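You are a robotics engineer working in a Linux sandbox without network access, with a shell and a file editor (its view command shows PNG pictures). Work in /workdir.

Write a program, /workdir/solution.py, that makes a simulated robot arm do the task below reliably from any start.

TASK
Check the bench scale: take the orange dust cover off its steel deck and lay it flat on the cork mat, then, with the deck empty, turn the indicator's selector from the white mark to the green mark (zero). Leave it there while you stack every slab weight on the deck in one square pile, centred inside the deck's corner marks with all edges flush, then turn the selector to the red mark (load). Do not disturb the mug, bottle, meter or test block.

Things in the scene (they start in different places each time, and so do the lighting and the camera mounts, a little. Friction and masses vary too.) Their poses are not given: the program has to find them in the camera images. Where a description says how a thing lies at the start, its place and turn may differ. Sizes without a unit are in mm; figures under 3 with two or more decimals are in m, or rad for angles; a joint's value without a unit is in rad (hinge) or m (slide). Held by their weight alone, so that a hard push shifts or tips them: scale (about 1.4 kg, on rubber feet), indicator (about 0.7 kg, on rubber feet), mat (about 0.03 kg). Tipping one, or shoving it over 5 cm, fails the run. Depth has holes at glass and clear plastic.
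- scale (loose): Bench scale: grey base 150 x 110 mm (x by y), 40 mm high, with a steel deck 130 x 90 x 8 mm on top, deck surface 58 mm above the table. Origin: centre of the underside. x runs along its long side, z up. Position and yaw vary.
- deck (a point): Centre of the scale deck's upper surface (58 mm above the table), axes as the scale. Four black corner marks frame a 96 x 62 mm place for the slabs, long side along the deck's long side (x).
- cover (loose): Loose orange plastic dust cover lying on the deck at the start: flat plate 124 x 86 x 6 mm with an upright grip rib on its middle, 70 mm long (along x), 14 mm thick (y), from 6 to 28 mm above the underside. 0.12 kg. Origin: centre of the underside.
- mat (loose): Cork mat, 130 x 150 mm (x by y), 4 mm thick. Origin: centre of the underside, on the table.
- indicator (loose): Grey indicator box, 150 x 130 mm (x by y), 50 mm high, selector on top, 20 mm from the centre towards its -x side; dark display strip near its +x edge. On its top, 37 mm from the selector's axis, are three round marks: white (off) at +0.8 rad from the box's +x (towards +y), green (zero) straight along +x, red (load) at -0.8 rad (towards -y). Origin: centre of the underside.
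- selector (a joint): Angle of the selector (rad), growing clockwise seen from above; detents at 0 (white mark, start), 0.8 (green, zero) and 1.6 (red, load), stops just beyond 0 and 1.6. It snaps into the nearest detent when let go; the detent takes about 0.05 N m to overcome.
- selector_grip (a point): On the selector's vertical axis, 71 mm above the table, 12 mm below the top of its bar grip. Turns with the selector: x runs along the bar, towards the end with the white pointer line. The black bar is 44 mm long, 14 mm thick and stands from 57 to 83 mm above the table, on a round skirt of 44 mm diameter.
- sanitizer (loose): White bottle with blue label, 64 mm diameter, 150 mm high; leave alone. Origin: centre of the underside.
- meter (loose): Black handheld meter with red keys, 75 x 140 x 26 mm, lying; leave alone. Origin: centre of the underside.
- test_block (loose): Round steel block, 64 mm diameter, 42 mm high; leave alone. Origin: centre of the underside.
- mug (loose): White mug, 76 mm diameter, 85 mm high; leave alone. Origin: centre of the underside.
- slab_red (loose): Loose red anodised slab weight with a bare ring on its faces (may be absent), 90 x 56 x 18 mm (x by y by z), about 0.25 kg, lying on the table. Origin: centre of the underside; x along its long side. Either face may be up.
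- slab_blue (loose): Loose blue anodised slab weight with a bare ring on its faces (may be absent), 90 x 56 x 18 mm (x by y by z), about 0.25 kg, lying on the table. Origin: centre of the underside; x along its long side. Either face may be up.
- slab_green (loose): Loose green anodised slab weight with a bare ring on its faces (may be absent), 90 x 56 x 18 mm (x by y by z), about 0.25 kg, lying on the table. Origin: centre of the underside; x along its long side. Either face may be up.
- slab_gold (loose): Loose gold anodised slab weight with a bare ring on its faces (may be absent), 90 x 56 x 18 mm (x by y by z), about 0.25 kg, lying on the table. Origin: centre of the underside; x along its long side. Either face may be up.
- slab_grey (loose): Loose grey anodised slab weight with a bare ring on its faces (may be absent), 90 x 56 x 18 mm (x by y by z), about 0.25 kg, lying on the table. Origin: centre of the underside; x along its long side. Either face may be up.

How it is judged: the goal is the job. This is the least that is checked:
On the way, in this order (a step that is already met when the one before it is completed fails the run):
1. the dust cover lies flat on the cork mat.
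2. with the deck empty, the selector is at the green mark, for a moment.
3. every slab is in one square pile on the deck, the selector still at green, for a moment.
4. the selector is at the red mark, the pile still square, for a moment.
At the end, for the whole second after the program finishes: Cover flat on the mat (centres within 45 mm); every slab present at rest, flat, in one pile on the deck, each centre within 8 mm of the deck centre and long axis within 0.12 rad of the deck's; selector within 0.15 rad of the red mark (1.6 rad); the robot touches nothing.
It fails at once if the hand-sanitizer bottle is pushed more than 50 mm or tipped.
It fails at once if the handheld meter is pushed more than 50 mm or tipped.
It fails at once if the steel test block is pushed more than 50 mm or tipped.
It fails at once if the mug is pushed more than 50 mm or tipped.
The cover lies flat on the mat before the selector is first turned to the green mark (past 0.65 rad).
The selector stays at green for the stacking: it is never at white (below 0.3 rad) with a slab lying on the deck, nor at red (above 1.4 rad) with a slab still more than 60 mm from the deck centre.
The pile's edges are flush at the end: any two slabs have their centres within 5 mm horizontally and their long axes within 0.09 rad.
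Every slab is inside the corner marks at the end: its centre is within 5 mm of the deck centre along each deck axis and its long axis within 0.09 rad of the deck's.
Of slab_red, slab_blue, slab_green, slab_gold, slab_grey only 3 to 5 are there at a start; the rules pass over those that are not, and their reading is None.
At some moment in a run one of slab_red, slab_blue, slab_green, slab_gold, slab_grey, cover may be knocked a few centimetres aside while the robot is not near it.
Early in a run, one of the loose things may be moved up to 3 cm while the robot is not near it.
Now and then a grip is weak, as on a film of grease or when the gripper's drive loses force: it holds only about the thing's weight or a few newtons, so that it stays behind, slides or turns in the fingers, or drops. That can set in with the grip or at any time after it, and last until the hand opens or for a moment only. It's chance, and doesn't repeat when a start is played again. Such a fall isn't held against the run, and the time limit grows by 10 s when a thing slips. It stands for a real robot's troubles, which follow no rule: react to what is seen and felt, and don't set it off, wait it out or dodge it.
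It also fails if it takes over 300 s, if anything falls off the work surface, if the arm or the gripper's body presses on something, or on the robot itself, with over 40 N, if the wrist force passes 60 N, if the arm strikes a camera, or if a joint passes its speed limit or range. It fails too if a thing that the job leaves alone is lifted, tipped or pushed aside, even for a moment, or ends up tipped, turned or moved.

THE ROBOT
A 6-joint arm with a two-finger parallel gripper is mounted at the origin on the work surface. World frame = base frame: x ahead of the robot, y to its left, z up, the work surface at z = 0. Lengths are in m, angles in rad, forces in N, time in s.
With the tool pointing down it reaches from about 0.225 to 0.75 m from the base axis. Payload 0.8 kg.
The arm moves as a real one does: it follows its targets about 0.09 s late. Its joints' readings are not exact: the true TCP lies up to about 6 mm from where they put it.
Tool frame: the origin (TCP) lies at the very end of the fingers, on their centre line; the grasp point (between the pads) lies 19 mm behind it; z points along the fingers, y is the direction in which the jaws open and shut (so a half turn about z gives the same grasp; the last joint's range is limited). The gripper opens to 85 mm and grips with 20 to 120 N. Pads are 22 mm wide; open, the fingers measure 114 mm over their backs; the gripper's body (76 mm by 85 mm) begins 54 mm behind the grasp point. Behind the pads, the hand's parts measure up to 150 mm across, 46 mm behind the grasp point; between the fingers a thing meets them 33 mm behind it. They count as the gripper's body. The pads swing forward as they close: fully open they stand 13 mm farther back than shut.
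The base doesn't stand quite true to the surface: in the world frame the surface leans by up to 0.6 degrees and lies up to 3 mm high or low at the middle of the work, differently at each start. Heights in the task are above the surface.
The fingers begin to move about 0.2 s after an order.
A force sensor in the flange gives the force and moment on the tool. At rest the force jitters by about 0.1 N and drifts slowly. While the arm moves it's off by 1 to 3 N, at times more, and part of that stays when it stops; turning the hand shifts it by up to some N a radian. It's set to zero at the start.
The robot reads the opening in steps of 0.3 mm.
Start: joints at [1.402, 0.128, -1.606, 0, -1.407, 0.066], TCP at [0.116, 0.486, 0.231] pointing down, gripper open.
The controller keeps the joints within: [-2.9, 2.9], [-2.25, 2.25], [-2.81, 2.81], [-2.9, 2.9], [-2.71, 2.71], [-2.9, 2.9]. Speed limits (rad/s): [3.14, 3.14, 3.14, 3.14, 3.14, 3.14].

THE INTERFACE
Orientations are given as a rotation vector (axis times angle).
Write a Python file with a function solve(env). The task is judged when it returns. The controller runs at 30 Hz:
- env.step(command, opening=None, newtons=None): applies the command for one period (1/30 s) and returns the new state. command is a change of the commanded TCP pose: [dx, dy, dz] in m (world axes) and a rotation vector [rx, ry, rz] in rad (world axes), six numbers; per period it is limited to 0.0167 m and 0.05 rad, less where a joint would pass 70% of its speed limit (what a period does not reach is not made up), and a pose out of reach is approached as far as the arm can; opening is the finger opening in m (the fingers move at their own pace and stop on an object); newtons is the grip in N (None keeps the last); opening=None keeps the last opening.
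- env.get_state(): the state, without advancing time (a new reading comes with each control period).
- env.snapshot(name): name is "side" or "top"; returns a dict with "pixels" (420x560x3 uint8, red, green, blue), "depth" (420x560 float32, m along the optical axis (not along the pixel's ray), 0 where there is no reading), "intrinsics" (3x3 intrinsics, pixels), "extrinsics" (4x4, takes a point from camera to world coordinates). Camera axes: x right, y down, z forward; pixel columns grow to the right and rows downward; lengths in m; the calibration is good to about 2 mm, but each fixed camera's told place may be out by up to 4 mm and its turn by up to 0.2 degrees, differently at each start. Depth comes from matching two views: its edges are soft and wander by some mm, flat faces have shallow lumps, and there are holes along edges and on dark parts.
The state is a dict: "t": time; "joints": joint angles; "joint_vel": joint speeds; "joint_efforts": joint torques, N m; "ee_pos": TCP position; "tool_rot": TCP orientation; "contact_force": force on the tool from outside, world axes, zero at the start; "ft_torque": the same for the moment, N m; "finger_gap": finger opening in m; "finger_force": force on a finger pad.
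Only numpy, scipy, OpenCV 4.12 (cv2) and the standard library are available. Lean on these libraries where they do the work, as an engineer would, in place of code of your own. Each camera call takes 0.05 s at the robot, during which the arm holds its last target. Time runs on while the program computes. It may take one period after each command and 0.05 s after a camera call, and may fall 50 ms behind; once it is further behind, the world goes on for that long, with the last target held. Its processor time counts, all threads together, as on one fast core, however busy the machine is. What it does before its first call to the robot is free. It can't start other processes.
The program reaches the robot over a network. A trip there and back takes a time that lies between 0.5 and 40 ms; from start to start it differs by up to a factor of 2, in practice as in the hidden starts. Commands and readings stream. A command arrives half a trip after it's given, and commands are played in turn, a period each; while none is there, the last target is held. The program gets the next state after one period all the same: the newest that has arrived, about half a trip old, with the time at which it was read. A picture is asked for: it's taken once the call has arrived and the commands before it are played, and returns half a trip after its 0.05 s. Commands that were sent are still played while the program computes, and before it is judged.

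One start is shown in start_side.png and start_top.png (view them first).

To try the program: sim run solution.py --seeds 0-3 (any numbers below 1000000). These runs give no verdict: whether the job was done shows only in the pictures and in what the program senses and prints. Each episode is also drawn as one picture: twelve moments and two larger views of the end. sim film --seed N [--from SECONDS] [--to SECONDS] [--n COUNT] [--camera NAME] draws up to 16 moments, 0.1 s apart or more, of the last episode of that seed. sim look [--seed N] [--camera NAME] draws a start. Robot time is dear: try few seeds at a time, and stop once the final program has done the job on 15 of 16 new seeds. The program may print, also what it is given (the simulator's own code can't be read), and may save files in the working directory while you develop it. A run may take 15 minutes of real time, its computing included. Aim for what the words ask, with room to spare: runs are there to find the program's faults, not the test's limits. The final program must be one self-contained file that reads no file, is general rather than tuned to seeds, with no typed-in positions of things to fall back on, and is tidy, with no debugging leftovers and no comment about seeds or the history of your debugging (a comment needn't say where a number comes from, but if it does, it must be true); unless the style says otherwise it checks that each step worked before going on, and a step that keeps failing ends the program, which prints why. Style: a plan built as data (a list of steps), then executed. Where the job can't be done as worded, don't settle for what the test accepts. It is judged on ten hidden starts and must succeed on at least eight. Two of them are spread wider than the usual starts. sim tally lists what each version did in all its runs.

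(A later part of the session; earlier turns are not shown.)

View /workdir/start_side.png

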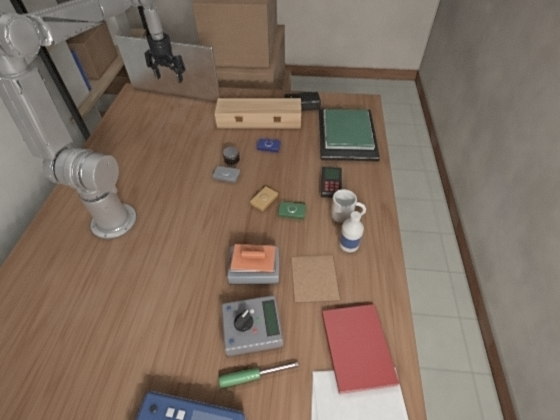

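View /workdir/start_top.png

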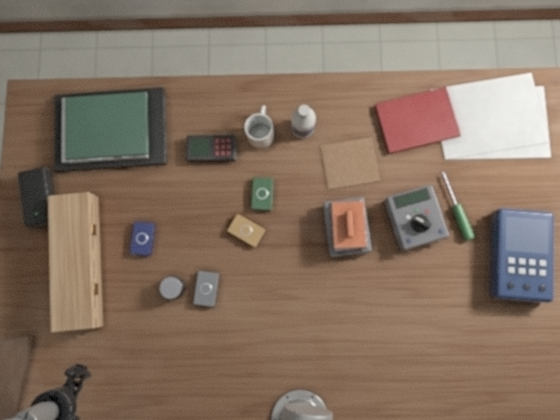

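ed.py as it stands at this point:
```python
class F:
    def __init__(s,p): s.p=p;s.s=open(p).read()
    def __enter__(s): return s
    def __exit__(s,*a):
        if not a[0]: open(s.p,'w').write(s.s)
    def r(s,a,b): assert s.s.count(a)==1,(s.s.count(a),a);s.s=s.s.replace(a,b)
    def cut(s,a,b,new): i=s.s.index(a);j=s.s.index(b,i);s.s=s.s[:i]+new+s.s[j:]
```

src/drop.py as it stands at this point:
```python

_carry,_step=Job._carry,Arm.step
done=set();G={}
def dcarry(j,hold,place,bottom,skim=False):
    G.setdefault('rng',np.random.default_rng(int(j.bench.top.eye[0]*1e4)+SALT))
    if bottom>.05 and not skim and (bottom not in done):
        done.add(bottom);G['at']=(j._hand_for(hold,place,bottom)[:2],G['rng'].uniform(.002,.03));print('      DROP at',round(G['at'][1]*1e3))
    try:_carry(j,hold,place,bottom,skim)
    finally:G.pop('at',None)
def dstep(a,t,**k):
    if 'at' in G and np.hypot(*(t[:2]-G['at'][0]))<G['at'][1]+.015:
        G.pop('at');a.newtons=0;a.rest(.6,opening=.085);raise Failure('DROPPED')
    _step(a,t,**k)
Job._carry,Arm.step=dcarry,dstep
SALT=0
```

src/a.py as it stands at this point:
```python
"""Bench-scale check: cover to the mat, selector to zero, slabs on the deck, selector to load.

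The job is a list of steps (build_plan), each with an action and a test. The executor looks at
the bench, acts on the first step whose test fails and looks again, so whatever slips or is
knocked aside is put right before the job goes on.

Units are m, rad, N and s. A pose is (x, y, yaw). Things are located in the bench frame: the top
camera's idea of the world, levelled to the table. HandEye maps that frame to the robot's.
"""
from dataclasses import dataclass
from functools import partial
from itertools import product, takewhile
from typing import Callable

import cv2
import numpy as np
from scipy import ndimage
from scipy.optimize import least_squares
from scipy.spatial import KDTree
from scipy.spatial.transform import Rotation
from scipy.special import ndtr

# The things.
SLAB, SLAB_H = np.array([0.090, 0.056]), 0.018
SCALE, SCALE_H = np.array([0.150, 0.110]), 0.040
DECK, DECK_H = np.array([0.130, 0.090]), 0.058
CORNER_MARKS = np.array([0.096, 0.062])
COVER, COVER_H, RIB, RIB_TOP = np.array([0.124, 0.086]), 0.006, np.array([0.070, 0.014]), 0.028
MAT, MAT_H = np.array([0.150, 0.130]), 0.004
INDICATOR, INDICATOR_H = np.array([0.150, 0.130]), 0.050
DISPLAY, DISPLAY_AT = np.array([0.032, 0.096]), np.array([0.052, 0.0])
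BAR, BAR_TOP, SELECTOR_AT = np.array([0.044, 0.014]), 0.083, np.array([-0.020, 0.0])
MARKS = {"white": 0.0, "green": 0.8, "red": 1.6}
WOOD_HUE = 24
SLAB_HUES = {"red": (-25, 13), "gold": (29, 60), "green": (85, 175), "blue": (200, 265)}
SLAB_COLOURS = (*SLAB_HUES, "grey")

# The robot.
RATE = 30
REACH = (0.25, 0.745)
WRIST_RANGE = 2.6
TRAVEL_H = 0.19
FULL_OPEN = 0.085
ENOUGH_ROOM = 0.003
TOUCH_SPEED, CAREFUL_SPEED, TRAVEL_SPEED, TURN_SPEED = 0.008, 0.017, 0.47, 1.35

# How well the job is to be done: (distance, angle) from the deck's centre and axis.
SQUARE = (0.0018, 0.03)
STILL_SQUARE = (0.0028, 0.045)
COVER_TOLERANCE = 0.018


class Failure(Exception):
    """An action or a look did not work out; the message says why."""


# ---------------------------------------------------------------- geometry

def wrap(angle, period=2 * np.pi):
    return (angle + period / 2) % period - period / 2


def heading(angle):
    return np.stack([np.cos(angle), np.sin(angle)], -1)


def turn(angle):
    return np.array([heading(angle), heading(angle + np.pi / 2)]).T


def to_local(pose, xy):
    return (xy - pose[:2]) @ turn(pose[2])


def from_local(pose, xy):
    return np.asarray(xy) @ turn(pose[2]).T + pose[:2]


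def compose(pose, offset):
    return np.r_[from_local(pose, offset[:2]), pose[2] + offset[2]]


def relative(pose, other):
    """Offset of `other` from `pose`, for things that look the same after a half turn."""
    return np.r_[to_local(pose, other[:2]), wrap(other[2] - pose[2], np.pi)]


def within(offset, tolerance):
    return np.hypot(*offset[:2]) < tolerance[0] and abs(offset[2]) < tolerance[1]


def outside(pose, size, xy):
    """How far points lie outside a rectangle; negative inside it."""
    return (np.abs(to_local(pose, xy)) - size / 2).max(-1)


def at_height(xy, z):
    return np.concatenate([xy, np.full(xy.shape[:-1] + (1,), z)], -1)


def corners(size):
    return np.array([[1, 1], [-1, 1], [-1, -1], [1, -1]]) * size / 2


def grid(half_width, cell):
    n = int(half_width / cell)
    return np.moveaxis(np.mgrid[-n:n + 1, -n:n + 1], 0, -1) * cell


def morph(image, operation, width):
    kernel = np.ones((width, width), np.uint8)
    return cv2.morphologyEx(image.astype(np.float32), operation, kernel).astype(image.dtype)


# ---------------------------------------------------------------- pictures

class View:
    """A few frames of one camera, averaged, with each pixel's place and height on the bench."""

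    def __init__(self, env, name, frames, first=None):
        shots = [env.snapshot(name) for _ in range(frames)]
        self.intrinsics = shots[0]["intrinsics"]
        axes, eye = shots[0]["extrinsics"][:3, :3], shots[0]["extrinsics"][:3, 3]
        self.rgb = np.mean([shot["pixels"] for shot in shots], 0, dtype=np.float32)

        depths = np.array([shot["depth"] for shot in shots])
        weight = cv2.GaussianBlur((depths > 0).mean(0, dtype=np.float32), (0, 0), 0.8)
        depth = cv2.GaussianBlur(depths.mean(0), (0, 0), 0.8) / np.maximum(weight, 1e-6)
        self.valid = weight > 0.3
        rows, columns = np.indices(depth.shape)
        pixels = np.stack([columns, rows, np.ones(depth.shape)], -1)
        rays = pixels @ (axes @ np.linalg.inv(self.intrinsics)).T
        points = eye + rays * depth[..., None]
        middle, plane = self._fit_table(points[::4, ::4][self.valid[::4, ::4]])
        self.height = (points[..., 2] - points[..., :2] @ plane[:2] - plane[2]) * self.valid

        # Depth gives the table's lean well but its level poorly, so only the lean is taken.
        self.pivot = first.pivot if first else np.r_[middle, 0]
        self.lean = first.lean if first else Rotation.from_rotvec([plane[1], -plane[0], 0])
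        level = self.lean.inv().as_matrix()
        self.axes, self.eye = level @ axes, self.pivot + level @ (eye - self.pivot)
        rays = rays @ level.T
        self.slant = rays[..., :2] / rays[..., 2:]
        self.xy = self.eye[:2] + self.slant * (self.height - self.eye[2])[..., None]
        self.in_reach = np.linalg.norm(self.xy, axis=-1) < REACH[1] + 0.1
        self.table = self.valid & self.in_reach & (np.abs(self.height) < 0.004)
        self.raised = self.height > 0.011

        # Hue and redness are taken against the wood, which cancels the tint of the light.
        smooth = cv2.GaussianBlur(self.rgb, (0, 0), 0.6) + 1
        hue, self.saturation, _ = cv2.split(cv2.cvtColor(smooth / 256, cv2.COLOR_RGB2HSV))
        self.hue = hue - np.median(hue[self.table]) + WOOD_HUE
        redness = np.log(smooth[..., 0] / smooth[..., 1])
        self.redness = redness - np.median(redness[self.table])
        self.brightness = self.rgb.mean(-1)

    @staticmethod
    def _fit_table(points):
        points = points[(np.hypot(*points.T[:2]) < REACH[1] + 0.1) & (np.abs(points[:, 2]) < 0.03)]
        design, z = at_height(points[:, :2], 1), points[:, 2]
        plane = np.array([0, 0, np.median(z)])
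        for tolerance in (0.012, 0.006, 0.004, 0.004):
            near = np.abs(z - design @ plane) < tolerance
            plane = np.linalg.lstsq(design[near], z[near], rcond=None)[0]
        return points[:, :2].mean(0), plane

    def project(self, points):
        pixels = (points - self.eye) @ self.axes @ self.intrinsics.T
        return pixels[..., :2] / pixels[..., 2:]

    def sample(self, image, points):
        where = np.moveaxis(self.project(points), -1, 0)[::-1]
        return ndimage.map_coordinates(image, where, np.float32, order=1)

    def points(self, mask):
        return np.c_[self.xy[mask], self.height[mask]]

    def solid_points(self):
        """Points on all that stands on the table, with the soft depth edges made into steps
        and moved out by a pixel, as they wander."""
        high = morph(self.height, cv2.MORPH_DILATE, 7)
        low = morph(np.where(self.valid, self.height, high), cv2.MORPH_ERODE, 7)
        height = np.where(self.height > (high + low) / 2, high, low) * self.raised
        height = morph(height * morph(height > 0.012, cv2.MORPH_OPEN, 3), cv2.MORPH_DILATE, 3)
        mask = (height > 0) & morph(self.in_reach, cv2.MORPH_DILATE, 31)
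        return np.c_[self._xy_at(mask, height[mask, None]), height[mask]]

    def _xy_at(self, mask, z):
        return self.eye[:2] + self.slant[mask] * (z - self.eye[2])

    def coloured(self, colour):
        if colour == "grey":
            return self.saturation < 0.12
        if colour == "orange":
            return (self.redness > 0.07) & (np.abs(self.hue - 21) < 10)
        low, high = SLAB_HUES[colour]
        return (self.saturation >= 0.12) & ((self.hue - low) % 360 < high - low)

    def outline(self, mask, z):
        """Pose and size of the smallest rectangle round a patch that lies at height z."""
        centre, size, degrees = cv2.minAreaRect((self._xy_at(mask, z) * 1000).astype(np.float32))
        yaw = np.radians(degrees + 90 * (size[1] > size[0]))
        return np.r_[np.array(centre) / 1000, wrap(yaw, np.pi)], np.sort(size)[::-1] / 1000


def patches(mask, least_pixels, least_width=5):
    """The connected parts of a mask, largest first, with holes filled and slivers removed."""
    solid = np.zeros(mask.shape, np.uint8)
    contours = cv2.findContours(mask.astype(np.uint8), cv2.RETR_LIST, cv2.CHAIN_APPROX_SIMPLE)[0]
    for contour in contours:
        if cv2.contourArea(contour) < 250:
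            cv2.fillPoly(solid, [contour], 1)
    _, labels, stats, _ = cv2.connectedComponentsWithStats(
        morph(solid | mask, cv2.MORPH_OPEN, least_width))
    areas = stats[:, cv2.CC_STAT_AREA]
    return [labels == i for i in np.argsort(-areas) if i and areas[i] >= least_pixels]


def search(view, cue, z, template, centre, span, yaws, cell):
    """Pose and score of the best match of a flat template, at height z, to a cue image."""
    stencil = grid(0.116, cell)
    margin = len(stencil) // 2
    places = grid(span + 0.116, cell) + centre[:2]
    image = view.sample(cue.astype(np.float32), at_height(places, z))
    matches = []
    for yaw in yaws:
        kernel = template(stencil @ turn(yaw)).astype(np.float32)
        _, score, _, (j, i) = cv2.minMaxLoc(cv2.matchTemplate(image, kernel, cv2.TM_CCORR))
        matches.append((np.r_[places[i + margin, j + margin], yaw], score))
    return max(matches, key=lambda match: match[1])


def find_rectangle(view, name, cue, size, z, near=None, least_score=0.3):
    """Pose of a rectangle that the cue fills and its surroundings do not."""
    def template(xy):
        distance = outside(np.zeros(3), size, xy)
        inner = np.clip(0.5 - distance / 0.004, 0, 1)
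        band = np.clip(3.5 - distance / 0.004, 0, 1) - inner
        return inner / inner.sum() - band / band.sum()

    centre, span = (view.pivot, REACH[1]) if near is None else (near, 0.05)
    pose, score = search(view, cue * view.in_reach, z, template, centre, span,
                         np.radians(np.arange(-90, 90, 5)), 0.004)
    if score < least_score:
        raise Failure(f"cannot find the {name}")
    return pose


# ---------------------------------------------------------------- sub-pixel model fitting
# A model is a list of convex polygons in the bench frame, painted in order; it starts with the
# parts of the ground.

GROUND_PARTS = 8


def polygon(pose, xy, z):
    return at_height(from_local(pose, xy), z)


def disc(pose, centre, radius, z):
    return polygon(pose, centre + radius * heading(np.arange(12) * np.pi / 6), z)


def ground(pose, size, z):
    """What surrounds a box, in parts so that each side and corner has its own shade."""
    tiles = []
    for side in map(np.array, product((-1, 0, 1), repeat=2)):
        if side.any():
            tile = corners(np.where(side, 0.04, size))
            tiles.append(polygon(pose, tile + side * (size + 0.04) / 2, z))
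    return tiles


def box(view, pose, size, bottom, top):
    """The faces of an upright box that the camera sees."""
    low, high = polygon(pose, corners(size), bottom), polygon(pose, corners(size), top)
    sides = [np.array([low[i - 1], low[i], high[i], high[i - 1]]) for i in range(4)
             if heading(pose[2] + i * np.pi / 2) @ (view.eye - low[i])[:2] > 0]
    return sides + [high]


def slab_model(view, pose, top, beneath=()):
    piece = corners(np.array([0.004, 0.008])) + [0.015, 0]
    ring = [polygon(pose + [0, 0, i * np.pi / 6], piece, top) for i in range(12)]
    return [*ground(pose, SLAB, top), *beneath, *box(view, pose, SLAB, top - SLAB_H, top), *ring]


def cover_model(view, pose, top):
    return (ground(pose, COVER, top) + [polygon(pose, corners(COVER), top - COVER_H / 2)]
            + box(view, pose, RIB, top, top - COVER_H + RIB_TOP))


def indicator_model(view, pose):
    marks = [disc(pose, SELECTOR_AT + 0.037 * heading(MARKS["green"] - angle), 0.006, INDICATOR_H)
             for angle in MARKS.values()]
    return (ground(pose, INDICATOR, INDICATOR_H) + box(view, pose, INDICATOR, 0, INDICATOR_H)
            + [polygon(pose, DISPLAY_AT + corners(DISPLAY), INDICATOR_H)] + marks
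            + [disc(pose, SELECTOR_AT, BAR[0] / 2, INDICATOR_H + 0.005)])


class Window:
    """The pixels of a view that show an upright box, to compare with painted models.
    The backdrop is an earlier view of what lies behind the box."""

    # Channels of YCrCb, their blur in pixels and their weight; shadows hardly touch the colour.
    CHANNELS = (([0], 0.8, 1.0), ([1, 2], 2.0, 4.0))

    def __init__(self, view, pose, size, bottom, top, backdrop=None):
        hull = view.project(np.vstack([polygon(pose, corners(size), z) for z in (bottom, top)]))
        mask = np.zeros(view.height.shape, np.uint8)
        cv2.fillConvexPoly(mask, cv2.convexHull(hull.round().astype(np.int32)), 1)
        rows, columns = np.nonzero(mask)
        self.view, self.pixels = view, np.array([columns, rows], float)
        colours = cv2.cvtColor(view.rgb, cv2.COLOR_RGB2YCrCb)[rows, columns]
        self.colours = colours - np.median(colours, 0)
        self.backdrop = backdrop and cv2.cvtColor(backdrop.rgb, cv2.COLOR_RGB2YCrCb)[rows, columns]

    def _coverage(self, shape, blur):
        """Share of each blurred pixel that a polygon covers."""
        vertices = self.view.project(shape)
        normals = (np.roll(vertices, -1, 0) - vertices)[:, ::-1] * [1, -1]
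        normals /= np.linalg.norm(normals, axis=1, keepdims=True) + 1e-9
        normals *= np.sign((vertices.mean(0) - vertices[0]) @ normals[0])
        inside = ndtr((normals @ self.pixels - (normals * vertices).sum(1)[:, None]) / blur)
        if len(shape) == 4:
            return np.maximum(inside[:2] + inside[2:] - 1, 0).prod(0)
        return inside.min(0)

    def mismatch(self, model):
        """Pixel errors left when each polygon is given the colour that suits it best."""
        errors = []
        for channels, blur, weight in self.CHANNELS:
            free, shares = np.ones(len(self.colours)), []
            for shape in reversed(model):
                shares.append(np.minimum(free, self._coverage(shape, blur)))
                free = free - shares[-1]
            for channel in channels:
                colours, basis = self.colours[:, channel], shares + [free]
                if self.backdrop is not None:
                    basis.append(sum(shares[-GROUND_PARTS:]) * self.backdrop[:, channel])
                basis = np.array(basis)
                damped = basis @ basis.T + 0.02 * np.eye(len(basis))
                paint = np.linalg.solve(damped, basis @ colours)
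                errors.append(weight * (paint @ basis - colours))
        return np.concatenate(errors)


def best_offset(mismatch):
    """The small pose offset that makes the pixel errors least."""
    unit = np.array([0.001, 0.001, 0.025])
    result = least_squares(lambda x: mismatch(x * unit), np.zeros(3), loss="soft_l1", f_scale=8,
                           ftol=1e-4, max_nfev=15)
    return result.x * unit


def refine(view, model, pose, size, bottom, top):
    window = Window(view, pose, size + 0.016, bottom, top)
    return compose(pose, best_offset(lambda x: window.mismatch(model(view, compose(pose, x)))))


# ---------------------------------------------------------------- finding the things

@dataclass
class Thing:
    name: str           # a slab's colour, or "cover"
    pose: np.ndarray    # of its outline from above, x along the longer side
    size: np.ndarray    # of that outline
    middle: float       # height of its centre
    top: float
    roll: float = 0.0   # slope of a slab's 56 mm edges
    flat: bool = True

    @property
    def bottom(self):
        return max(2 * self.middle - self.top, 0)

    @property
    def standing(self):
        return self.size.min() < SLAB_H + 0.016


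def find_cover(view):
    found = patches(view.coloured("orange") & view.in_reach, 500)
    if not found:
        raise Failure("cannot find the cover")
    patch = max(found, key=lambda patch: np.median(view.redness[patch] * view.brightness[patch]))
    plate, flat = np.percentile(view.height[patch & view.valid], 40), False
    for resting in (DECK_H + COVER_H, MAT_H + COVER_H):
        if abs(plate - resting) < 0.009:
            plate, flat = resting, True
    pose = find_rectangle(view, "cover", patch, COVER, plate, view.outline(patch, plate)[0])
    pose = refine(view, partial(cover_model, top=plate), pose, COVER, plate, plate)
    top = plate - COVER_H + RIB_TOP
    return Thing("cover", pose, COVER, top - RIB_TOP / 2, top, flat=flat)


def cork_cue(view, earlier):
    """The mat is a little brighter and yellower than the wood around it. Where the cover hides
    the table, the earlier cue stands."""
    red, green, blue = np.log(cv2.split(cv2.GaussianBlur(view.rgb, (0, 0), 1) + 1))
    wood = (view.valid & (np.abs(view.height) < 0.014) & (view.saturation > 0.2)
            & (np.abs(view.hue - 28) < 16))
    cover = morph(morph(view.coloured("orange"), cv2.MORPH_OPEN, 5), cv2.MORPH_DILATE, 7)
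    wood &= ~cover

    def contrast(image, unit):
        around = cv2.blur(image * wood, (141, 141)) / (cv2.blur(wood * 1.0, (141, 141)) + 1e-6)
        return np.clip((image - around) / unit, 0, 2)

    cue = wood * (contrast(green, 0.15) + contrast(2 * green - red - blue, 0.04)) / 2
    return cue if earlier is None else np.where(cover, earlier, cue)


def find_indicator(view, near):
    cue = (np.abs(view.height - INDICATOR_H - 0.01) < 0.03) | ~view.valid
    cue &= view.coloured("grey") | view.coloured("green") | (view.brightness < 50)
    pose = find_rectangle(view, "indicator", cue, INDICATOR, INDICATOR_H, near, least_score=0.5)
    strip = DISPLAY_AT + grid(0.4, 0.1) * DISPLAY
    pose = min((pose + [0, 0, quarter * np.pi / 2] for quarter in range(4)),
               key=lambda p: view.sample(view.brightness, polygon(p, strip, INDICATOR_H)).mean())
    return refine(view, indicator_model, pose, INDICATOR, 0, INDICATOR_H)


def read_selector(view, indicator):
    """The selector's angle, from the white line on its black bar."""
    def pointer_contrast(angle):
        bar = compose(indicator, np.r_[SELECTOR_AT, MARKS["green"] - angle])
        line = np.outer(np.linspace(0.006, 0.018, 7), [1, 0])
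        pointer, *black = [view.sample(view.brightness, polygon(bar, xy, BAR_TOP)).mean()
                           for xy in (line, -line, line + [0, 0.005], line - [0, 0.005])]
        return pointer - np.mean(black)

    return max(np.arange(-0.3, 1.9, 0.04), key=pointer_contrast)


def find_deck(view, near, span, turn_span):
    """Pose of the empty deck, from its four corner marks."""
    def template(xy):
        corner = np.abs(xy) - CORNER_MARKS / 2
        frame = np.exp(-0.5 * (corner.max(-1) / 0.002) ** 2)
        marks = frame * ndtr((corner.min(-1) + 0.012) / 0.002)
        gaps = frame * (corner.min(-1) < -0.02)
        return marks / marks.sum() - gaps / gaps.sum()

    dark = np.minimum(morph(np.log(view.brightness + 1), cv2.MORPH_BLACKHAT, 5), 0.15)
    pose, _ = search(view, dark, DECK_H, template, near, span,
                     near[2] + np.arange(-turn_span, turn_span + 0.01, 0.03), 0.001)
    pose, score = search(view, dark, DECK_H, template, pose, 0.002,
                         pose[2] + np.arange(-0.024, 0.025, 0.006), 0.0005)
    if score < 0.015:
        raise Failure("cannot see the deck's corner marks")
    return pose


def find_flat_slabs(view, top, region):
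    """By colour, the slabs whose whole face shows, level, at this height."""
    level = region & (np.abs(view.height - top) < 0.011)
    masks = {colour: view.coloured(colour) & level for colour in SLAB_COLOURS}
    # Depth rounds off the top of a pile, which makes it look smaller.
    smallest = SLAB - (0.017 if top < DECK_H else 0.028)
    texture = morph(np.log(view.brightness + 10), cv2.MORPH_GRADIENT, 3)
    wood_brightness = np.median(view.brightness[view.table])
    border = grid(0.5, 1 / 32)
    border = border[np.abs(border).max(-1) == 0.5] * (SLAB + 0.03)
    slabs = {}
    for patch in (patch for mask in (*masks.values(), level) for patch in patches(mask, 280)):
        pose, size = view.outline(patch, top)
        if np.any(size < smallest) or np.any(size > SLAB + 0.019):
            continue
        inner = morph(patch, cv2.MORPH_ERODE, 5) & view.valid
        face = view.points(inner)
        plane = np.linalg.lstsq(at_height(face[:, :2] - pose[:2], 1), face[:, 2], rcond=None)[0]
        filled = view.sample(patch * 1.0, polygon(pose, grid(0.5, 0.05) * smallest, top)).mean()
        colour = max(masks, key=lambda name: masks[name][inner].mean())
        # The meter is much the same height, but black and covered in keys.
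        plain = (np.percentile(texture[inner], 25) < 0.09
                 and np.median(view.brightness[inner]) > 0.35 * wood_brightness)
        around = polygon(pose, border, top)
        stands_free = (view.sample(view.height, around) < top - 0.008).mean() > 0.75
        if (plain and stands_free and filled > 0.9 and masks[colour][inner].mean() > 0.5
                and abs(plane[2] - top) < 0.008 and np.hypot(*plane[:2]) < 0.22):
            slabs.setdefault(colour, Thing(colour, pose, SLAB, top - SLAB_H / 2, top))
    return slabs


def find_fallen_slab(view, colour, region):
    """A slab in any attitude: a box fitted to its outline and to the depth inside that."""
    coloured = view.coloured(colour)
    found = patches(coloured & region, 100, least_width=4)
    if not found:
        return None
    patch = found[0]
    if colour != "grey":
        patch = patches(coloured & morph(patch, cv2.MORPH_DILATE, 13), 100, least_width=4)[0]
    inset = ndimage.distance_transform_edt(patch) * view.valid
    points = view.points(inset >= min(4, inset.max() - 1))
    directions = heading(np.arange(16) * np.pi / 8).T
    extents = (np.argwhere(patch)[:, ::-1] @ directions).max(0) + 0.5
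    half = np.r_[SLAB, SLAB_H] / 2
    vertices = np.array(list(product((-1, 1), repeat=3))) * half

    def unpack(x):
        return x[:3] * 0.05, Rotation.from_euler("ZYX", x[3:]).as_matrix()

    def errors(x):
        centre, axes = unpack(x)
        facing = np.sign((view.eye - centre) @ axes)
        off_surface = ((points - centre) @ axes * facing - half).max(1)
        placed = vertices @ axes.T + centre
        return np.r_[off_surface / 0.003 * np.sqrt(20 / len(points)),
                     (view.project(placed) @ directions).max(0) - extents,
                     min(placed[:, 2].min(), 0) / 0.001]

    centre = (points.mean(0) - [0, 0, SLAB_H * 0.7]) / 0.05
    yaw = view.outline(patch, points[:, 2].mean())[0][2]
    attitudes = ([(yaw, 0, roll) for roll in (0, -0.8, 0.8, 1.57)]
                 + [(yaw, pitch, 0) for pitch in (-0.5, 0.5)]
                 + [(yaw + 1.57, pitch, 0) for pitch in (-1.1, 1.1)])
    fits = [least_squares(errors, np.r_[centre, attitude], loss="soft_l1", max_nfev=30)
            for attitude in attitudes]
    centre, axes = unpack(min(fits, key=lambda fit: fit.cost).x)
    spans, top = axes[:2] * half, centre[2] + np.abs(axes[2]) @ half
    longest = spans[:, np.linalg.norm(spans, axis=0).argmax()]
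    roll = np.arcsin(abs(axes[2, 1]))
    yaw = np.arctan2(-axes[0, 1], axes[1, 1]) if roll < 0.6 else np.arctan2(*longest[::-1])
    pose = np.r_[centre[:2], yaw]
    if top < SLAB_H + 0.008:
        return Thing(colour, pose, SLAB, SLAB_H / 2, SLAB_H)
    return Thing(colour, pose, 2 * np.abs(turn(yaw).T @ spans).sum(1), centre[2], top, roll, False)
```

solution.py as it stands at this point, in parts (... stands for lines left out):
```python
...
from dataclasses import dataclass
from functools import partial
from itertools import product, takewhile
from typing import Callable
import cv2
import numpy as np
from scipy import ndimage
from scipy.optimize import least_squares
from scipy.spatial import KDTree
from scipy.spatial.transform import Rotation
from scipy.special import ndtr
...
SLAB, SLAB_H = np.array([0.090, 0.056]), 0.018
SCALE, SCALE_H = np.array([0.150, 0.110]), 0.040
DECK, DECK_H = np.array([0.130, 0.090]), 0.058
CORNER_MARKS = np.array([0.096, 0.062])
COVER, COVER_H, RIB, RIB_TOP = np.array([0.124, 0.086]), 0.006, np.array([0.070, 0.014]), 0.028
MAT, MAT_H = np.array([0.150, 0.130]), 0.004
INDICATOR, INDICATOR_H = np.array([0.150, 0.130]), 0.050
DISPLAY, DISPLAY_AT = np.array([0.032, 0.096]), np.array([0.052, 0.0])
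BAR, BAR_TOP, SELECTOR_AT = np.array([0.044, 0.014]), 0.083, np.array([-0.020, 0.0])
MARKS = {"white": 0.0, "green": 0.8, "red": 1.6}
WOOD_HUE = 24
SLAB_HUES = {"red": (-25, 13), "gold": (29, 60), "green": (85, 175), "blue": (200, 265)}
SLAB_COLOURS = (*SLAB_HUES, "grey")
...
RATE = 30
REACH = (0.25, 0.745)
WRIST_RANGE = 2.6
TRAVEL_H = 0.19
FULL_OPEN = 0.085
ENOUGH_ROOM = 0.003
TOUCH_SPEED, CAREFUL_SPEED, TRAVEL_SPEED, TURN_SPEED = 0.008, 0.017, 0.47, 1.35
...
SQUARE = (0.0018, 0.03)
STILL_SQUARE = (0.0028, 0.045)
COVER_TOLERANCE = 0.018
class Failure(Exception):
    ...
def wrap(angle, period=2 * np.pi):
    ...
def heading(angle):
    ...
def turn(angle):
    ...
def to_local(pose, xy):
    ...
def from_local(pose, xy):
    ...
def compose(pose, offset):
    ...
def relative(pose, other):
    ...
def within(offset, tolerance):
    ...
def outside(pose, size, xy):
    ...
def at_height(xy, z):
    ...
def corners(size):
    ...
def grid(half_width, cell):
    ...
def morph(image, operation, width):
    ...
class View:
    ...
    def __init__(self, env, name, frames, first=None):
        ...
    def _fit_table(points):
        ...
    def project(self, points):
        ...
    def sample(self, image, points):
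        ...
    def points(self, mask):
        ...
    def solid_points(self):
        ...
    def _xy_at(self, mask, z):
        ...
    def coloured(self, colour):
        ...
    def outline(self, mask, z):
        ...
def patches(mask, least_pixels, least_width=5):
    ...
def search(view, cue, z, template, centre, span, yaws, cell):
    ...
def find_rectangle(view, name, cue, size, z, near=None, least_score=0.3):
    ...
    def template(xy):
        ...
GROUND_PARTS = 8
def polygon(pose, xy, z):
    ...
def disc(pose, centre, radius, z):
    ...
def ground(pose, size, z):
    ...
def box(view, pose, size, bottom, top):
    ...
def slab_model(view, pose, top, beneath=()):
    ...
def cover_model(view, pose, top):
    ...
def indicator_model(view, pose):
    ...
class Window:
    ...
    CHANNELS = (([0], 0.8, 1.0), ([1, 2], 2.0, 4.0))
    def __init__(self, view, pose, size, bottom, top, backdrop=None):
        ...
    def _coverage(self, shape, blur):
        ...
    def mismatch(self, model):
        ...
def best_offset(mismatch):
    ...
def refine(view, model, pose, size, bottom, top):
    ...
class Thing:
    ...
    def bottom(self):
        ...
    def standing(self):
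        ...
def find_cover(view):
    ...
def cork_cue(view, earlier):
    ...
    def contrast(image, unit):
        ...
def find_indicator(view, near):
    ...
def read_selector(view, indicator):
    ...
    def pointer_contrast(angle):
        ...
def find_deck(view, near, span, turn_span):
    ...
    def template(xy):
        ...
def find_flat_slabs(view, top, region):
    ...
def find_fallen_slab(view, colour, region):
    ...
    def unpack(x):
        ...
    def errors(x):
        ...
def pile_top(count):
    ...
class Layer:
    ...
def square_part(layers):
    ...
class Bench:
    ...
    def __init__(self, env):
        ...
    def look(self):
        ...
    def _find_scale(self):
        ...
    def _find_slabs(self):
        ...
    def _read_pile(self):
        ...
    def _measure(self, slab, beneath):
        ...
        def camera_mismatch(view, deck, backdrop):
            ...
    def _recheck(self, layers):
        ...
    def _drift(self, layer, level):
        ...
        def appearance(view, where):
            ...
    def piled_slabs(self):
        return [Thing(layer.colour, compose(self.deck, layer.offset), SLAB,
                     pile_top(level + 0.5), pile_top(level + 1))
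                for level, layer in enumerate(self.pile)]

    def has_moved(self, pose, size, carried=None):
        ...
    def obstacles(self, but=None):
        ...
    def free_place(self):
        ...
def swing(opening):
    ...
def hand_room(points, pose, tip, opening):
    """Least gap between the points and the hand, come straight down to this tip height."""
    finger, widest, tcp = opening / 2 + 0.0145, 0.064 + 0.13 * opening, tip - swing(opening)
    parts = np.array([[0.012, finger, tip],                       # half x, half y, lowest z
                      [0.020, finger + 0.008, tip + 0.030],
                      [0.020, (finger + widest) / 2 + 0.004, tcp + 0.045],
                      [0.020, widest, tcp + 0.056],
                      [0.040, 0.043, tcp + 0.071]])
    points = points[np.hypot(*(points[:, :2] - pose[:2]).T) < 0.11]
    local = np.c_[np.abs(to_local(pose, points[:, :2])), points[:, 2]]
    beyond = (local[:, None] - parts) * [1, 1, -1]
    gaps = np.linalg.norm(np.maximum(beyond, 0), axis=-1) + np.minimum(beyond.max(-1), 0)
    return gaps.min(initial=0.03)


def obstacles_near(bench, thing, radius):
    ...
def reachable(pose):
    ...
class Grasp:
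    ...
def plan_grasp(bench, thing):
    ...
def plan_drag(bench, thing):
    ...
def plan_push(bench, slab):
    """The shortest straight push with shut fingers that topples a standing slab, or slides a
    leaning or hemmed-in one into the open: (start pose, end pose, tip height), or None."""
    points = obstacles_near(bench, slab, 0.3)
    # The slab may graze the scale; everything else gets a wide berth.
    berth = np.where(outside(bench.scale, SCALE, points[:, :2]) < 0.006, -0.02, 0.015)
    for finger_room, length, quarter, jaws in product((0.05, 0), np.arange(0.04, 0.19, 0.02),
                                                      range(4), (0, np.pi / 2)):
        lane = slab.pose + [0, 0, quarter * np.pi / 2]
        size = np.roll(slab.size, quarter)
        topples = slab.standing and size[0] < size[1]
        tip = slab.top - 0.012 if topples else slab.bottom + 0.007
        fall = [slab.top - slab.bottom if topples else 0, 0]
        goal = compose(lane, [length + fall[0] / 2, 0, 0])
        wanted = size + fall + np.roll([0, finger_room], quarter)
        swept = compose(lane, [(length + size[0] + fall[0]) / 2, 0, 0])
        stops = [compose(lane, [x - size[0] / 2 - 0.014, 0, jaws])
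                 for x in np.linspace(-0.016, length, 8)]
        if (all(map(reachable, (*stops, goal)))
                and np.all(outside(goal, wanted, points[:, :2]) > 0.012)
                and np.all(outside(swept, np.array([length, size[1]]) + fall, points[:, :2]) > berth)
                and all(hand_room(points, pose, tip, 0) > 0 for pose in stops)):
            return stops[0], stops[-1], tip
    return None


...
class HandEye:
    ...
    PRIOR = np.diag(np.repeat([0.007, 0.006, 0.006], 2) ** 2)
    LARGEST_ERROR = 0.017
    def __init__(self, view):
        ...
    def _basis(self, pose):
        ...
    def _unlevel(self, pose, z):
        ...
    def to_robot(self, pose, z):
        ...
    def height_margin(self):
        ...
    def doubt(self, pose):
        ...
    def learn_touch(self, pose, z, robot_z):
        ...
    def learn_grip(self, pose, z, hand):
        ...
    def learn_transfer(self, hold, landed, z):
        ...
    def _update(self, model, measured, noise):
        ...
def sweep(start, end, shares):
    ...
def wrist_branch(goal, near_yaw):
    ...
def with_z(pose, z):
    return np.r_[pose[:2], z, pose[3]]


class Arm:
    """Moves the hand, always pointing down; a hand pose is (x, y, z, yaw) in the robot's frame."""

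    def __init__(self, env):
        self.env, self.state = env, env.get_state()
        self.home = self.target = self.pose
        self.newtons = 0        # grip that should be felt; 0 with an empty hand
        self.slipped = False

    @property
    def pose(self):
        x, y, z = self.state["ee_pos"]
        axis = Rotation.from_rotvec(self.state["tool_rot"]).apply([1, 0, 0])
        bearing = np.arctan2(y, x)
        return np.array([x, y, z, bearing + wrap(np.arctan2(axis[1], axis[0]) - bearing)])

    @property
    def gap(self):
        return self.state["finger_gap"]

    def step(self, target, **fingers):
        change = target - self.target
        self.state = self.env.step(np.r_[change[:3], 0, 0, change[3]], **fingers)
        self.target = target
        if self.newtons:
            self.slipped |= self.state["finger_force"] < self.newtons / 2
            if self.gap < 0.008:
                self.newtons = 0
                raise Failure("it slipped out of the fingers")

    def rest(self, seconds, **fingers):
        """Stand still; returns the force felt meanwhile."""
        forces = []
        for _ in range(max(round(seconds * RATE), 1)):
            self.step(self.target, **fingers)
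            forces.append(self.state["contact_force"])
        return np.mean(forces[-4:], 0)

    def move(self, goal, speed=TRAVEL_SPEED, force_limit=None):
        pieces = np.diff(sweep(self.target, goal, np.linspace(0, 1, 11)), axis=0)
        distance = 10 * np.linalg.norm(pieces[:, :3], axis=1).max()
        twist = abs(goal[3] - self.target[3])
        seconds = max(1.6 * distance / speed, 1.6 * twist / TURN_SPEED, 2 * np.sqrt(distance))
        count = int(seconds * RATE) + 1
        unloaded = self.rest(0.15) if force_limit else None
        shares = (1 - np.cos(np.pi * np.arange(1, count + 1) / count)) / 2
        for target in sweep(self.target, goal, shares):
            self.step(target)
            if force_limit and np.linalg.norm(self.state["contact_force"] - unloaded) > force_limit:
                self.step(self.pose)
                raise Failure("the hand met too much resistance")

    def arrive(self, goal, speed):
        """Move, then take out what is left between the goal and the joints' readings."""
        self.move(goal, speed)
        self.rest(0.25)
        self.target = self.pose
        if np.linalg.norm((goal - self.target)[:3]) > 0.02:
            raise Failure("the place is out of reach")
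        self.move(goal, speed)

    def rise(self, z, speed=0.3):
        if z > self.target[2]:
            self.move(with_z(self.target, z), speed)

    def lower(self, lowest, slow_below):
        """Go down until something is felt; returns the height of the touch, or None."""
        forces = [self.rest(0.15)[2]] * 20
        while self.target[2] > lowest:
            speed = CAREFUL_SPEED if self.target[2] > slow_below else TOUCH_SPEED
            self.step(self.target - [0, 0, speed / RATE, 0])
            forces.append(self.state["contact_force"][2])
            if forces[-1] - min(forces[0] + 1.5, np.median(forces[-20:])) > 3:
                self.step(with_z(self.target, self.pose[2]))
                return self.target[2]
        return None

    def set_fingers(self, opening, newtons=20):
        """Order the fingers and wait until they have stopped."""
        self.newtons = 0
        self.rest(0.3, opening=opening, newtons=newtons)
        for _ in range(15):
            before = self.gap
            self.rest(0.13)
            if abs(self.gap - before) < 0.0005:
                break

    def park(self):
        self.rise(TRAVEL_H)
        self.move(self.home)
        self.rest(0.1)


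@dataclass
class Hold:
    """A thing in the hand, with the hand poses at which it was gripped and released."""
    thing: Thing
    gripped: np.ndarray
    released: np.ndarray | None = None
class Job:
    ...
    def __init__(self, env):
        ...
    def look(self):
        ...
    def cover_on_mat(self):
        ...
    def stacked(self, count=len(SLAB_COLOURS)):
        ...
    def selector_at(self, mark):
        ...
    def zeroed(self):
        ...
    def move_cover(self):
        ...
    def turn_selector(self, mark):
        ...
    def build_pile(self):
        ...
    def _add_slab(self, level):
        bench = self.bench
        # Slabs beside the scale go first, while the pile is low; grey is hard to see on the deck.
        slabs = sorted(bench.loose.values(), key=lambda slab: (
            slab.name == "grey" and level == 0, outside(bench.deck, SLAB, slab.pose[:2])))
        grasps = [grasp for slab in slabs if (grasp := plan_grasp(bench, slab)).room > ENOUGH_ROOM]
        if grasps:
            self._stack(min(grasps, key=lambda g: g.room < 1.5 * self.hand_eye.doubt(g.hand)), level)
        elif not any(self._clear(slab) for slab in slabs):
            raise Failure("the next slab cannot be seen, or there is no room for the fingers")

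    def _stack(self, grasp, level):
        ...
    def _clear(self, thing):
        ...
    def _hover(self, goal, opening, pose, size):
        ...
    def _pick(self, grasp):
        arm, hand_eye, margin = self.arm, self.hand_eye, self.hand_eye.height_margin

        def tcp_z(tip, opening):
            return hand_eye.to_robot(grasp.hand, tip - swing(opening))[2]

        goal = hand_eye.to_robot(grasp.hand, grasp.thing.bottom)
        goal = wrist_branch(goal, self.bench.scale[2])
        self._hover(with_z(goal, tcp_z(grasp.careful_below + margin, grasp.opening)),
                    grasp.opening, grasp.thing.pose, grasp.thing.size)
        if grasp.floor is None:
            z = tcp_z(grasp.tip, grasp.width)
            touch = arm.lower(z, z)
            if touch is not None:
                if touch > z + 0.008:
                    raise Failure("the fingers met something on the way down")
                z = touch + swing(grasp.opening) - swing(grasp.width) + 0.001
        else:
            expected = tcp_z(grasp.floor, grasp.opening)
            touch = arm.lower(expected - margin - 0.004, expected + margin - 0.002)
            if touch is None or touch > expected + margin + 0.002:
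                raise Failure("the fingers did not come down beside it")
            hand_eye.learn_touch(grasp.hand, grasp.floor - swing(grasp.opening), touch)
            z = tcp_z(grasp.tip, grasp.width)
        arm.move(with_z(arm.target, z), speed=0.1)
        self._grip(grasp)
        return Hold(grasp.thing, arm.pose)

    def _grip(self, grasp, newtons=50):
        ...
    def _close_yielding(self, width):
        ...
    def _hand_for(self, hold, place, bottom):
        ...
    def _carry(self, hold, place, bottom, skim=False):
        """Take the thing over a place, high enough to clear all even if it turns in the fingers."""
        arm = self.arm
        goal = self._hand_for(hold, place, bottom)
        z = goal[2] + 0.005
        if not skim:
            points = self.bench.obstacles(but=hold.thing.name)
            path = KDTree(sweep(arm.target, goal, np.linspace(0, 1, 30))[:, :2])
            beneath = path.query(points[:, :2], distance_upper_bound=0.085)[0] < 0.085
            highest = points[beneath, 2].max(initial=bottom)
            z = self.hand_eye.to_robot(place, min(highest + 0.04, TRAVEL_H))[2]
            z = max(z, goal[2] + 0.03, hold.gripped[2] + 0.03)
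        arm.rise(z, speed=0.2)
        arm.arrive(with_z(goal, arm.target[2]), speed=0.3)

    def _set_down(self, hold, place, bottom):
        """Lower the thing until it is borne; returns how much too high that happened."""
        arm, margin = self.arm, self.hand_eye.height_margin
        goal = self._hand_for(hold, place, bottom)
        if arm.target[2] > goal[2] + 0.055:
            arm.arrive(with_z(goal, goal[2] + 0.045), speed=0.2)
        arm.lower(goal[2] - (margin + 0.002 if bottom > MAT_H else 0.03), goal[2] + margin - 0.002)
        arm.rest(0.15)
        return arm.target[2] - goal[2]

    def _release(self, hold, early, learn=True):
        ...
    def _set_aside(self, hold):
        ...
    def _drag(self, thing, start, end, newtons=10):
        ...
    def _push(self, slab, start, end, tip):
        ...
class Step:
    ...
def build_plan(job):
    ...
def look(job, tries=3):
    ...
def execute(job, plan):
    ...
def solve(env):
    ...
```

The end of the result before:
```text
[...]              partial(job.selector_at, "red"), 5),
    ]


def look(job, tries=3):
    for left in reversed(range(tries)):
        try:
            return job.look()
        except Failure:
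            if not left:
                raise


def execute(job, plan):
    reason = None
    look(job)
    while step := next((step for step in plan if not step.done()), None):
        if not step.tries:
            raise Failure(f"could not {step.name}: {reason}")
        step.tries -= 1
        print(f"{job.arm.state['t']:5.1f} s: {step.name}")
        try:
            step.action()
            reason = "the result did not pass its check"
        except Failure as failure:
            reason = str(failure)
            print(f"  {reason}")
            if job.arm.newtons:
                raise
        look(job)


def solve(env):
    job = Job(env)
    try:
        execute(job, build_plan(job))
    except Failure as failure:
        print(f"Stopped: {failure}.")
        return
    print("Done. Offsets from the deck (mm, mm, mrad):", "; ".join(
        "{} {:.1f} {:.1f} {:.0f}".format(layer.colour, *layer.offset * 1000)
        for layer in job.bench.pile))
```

```bash
cd /workdir; python3 - <<'E'
from ed import F
with F('src/a.py') as f:
    f.r("TRAVEL_H = 0.19","TRAVEL_H = TALLEST + 0.04")
    f.r("MARKS = {","TALLEST = 0.150\nMARKS = {")
with F('src/b.py') as f:
    f.r("    gripped: np.ndarray\n","    droop: float    # how far it would hang down if it turned in the fingers\n    gripped: np.ndarray\n")
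    f.r("Hold(grasp.thing, arm.pose)","Hold(grasp.thing, 0.04 + abs(relative(grasp.thing.pose, grasp.hand)[0]), arm.pose)")
    f.r("min(highest + 0.04, TRAVEL_H)","min(highest, TALLEST) + hold.droop")
    f.r("goal[2] + 0.055:","goal[2] + hold.droop + 0.015:");f.r("goal[2] + 0.045)","goal[2] + hold.droop + 0.005)")
    f.r("""            self._stack(min(grasps, key=lambda g: g.room < 1.5 * self.hand_eye.doubt(g.hand)), level)
""","""            sure = [grasp for grasp in grasps if grasp.room > 1.5 * self.hand_eye.doubt(grasp.hand)]
            self._stack((sure or grasps)[0], level)
""")
    f.r("np.array([length, size[1]]) + fall,","np.r_[length, size[1]] + fall,")
    f.r("SLAB,\n                     pile_top(level + 0.5)","SLAB,\n                      pile_top(level + 0.5)")
    f.r("hand, come straight down to this tip height","hand on its way straight down to this tip height")
E
cat > src/drop.py <<'E'

_carry=Job._carry;seen=set()
def dcarry(j,hold,place,bottom,skim=False):
    k=int(j.bench.top.eye[0]*1e4)%2
    off={4:[(0,-.052),(-.075,0)],58:[(-.02,.051),(-.071,.0)],76:[(0,-.036),(-.052,0)],94:[(0,-.034),(0,.034)]}.get(round(bottom*1e3))
    if skim or bottom in seen or not off: return _carry(j,hold,place,bottom,skim)
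    p=compose(j.bench.deck,np.r_[off[k],0]);z=max(bottom,DECK_H)
    _carry(j,hold,p,z);seen.add(bottom);j._release(hold,j._set_down(hold,p,z),False);raise Failure('TIPPED %s'%(off[k],))
Job._carry=dcarry
E
sh mk; rm -r data/r*; sim run drop.py --seeds 6,13,14 | sed 's/ e \[.*//'; sim tally | tail -2
```

```text
seed 6: stopped at 8.82 s: the program stopped with an error, or used up its computing time (8.82 s, 1.01 s of it while the program computed)
  peaks (forces smoothed over 0.04 s; joint_speed as a share of its limit): {'wrist_N': 5.36, 'joint_speed': 0.27}
  printed:
    Traceback (most recent call last):
      File "/workdir/drop.py", line 1405, in solve
        try:_solve(e)
            ~~~~~~^^^
      File "/workdir/drop.py", line 1370, in solve
        execute(job, build_plan(job))
        ~~~~~~~^^^^^^^^^^^^^^^^^^^^^^
      File "/workdir/drop.py", line 1357, in execute
        step.action()
        ~~~~~~~~~~~^^
      File "/workdir/drop.py", line 1084, in move_cover
        self._carry(hold, place, MAT_H)
        ~~~~~~~~~~~^^^^^^^^^^^^^^^^^^^^
      File "/workdir/drop.py", line 1413, in dcarry
        p=compose(j.bench.deck,np.r_[off[k],0]);z=max(bottom,DECK_H)
      File "/workdir/drop.py", line 81, in compose
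        return np.r_[from_local(pose, offset[:2]), pose[2] + offset[2]]
                     ~~~~~~~~~~^^^^^^^^^^^^^^^^^^
      File "/workdir/drop.py", line 77, in from_local
        return np.asarray(xy) @ turn(pose[2]).T + pose[:2]
                                     ~~~~^^^
    TypeError: 'NoneType' object is not subscriptable
    data/r3506715
          #0 cov [-219.9  -89.1] sel 0.10 ['red', 'gold', 'grey']  []
      0.1 s: lay the cover on the mat
          pick [551.1  -4.  -25.3] off [0. 0.] open 54 room 20.0 touch [3.6]
seed 13: stopped at 9.30 s: the program stopped with an error, or used up its computing time (9.3 s, 1.07 s of it while the program computed)
  peaks (forces smoothed over 0.04 s; joint_speed as a share of its limit): {'wrist_N': 7.25, 'joint_speed': 0.29}
  printed:
    Traceback (most recent call last):
      File "/workdir/drop.py", line 1405, in solve
        try:_solve(e)
            ~~~~~~^^^
      File "/workdir/drop.py", line 1370, in solve
        execute(job, build_plan(job))
        ~~~~~~~^^^^^^^^^^^^^^^^^^^^^^
      File "/workdir/drop.py", line 1357, in execute
        step.action()
        ~~~~~~~~~~~^^
      File "/workdir/drop.py", line 1084, in move_cover
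        self._carry(hold, place, MAT_H)
        ~~~~~~~~~~~^^^^^^^^^^^^^^^^^^^^
      File "/workdir/drop.py", line 1413, in dcarry
        p=compose(j.bench.deck,np.r_[off[k],0]);z=max(bottom,DECK_H)
      File "/workdir/drop.py", line 81, in compose
        return np.r_[from_local(pose, offset[:2]), pose[2] + offset[2]]
                     ~~~~~~~~~~^^^^^^^^^^^^^^^^^^
      File "/workdir/drop.py", line 77, in from_local
        return np.asarray(xy) @ turn(pose[2]).T + pose[:2]
                                     ~~~~^^^
    TypeError: 'NoneType' object is not subscriptable
    data/r3451529
          #0 cov [-127.2 -175.3] sel -0.02 ['red', 'gold', 'blue', 'grey']  []
      0.1 s: lay the cover on the mat
          pick [ 436.   -93.  -181.7] off [0. 0.] open 54 room 20.0 touch [1.3]
seed 14: stopped at 9.27 s: the program stopped with an error, or used up its computing time (9.27 s, 1.05 s of it while the program computed)
  peaks (forces smoothed over 0.04 s; joint_speed as a share of its limit): {'wrist_N': 5.8, 'joint_speed': 0.29}
  printed:
    Traceback (most recent call last):
      File "/workdir/drop.py", line 1405, in solve
        try:_solve(e)
            ~~~~~~^^^
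      File "/workdir/drop.py", line 1370, in solve
        execute(job, build_plan(job))
        ~~~~~~~^^^^^^^^^^^^^^^^^^^^^^
      File "/workdir/drop.py", line 1357, in execute
        step.action()
        ~~~~~~~~~~~^^
      File "/workdir/drop.py", line 1084, in move_cover
        self._carry(hold, place, MAT_H)
        ~~~~~~~~~~~^^^^^^^^^^^^^^^^^^^^
      File "/workdir/drop.py", line 1413, in dcarry
        p=compose(j.bench.deck,np.r_[off[k],0]);z=max(bottom,DECK_H)
      File "/workdir/drop.py", line 81, in compose
        return np.r_[from_local(pose, offset[:2]), pose[2] + offset[2]]
                     ~~~~~~~~~~^^^^^^^^^^^^^^^^^^
      File "/workdir/drop.py", line 77, in from_local
        return np.asarray(xy) @ turn(pose[2]).T + pose[:2]
                                     ~~~~^^^
    TypeError: 'NoneType' object is not subscriptable
    data/r3271589
          #0 cov [213.6 124.6] sel -0.02 ['gold', 'green', 'grey']  []
      0.1 s: lay the cover on the mat
          pick [494.7 -40.1 258.2] off [0. 0.] open 54 room 20.0 touch [-0.5]
seed 6 drawn, picture: /workdir/pics/film_26_6.png
seed 13 drawn, picture: /workdir/pics/film_26_13.png
seed 14 drawn, picture: /workdir/pics/film_26_14.png
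3 run
version 8, drop.py: 3 runs, on seeds 6,13-14; peak wrist force 7 N, highest fall 0 mm, largest shift of a thing to be left alone 0 mm
The program as it stands hasn't run.
```

```bash
cd /workdir; sed -i 's/compose(j.bench.deck,/compose(j.bench.scale,/' src/drop.py; sh mk; sim run drop.py --seeds 6,13 | sed 's/ e \[.*//'; sim tally | tail -2
```

```text
seed 6: stopped at 310.01 s: out of time (310.01 s, 26.52 s of it while the program computed)
  peaks (forces smoothed over 0.04 s; joint_speed as a share of its limit): {'wrist_N': 9.25, 'joint_speed': 0.4}
  printed:
    data/r3506715
          #0 cov [-219.9  -89.1] sel 0.10 ['red', 'gold', 'grey']  []
      0.1 s: lay the cover on the mat
          pick [551.1  -4.  -25.3] off [0. 0.] open 54 room 20.0 touch [3.6]
      TIPPED (0, -0.052)
          #1 cov [-120.1 -103.8] sel 0.06 ['red', 'gold', 'grey']  []
     16.3 s: lay the cover on the mat
          pick [ 545.2 -104.7  -83.3] off [ 0. -3.] open 43 room 10.6   poor grip: 49 N at 10 mm
      poor grip: 49 N at 9 mm
    touch [3.6]
      the fingers got no firm grip
          #2 cov [-133.5  -93.9] sel 0.06 ['red', 'gold', 'grey']  []
     31.7 s: lay the cover on the mat
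          pick [ 543.4 -104.1  -82.4] off [-0. -9.] open 43 room 5.3 touch [3.6]
          #3 cov [-9.5  2.4] sel 0.10 ['red', 'gold', 'grey']  []
     52.5 s: turn the selector to green
          #4 cov [-9.4  2.3] sel 0.82 ['red', 'gold', 'grey']  []
     69.3 s: stack slab 1
          pick [ 360.   295.7 1112. ] off [0. 0.] open 85 room 14.5 touch [4.7]
      TIPPED (-0.02, 0.051)
          #5 cov [-9.4  2.3] sel 0.82 ['red', 'gold', 'grey']  []
     87.1 s: stack slab 1
          pick [ 559.4  132.8 -110.9] off [0. 3.] open 85 room 11.5 touch [3.6]
          #6 cov [-9.4  2.3] sel 0.82 ['red', 'grey'] gold[ 2.   0.7 -3. ]! []
    105.3 s: stack slab 1
          pick [556.7  -6.  -96.2] off [0. 0.] open 85 room 14.5 touch [3.6]
          #7 cov [-9.4  2.2] sel 0.82 ['red', 'grey'] gold[ 0.4 -0.  -2.4] []
    118.0 s: stack slab 2
          pick [ 678.8  117.9 -435.2] off [0. 0.] open 85 room 14.4 touch [3.2]
      TIPPED (0, -0.036)
          #8 cov [-9.4  2.3] sel 0.82 ['red', 'grey'] gold[ 0.4 -0.  -3.1] []
    136.6 s: stack slab 2
          pick [  611.6   330.4 -1244.2] off [0. 0.] open 85 room 14.5 touch [4.1]
          #9 cov [-10.1  -1.8] sel 0.82 ['grey'] gold[ 0.4 -0.  -3.1] red[ 1.6  0.9 -6.7]! []
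    156.7 s: stack slab 2
          pick [ 556.3   -5.7 -100. ] off [0. 0.] open 85 room 14.5 touch [4.1]
          #10 cov [-9.4  2.2] sel 0.82 ['grey'] gold[ 0.4 -0.  -3.1] red[ 0.3  0.4 -2.4] []
    169.3 s: stack slab 3
      grey: pushing it clear
          #11 cov [-9.5  2.3] sel 0.82 ['grey'] gold[ 0.4 -0.  -3.1] red[ 0.2  0.4 -1.9] []
    192.1 s: stack slab 3
          pick [692.3 -89.1  59.5] off [0. 0.] open 64 room 4.0 touch [2.5]
      TIPPED (0, -0.034)
          #12 cov [-9.4  2.3] sel 0.82 ['grey'] gold[ 0.4 -0.  -3.1] red[ 0.2  0.6 -3.9] []
    212.2 s: stack slab 3
      grey: pushing it clear
          #13 cov [-9.7  1.6] sel 0.82 ['grey'] gold[ 0.4 -0.  -3.1] red[ 0.2  0.6 -3. ] []
    228.5 s: stack slab 3
      grey: pushing it clear
          #14 cov [-9.4  2.3] sel 0.82 ['grey'] gold[ 0.4 -0.  -3.1] red[ 0.2  0.5 -3.2] []
    245.9 s: stack slab 3
      grey: pushing it clear
          #15 cov [-10.4  -2.4] sel 0.82 ['grey'] gold[ 0.4 -0.  -3.1] red[ 0.2  0.6 -3.4] []
    262.2 s: stack slab 3
      grey: pushing it clear
          #16 cov [-10.1  -1.7] sel 0.82 ['grey'] gold[ 0.4 -0.  -3.1] red[ 0.2  0.5 -3.1] []
    279.9 s: stack slab 3
      grey: pushing it clear
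          #17 cov [-9.7  1.6] sel 0.82 ['grey'] gold[ 0.4 -0.  -3.1] red[ 0.2  0.6 -4. ] []
    296.4 s: stack slab 3
      grey: pushing it clear
seed 13: ran (80.23 s, 14.32 s of it while the program computed)
  peaks (forces smoothed over 0.04 s; joint_speed as a share of its limit): {'wrist_N': 7.3, 'joint_speed': 0.29}
  printed:
    data/r3451529
          #0 cov [-127.2 -175.3] sel -0.02 ['red', 'gold', 'blue', 'grey']  []
      0.1 s: lay the cover on the mat
          pick [ 436.   -93.  -181.7] off [0. 0.] open 54 room 20.0 touch [1.3]
      TIPPED (0, -0.052)
          #1 cov [ -56.4 -191.2] sel -0.02 ['red', 'gold', 'blue', 'grey']  []
     17.2 s: lay the cover on the mat
      cover: lifting it clear
          pick [ 426.4 -164.9 -226.7] off [0. 0.] open 22 room -1.6 touch [1.3]
      the fingers met something on the way down
          #2 cov [ -56.6 -192.6] sel -0.02 ['red', 'gold', 'blue', 'grey']  []
     29.0 s: lay the cover on the mat
      cover: lifting it clear
          pick [ 424.9 -164.8 -110.3] off [0. 0.] open 22 room -2.6 touch [1.3]
      the fingers met something on the way down
          #3 cov [ -56.6 -192.8] sel -0.02 ['red', 'gold', 'blue', 'grey']  []
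     40.8 s: lay the cover on the mat
      cover: lifting it clear
          pick [ 424.8 -164.9 -114.5] off [0. 0.] open 22 room -1.2 touch [1.3]
      the fingers met something on the way down
          #4 cov [ -54.5 -190.9] sel 0.02 ['red', 'gold', 'blue', 'grey']  []
     52.6 s: lay the cover on the mat
      cover: lifting it clear
          pick [ 426.8 -166.8 -146.7] off [0. 0.] open 22 room -2.4 touch [1.3]
      the fingers met something on the way down
          #5 cov [ -56.8 -193. ] sel -0.02 ['red', 'gold', 'blue', 'grey']  []
     64.9 s: lay the cover on the mat
      cover: lifting it clear
          pick [ 424.5 -164.7 -111. ] off [0. 0.] open 22 room -2.6 touch [1.3]
      the fingers met something on the way down
          #6 cov [ -56.8 -193.3] sel -0.02 ['red', 'gold', 'blue', 'grey']  []
    Stopped: could not lay the cover on the mat: the fingers met something on the way down.
seed 6 drawn, picture: /workdir/pics/film_28_6.png
seed 13 drawn, picture: /workdir/pics/film_28_13.png
2 run
version 9, drop.py: 2 runs, on seeds 6,13; peak wrist force 9 N, highest fall 38 mm, largest shift of a thing to be left alone 0 mm
The program as it stands hasn't run.
```

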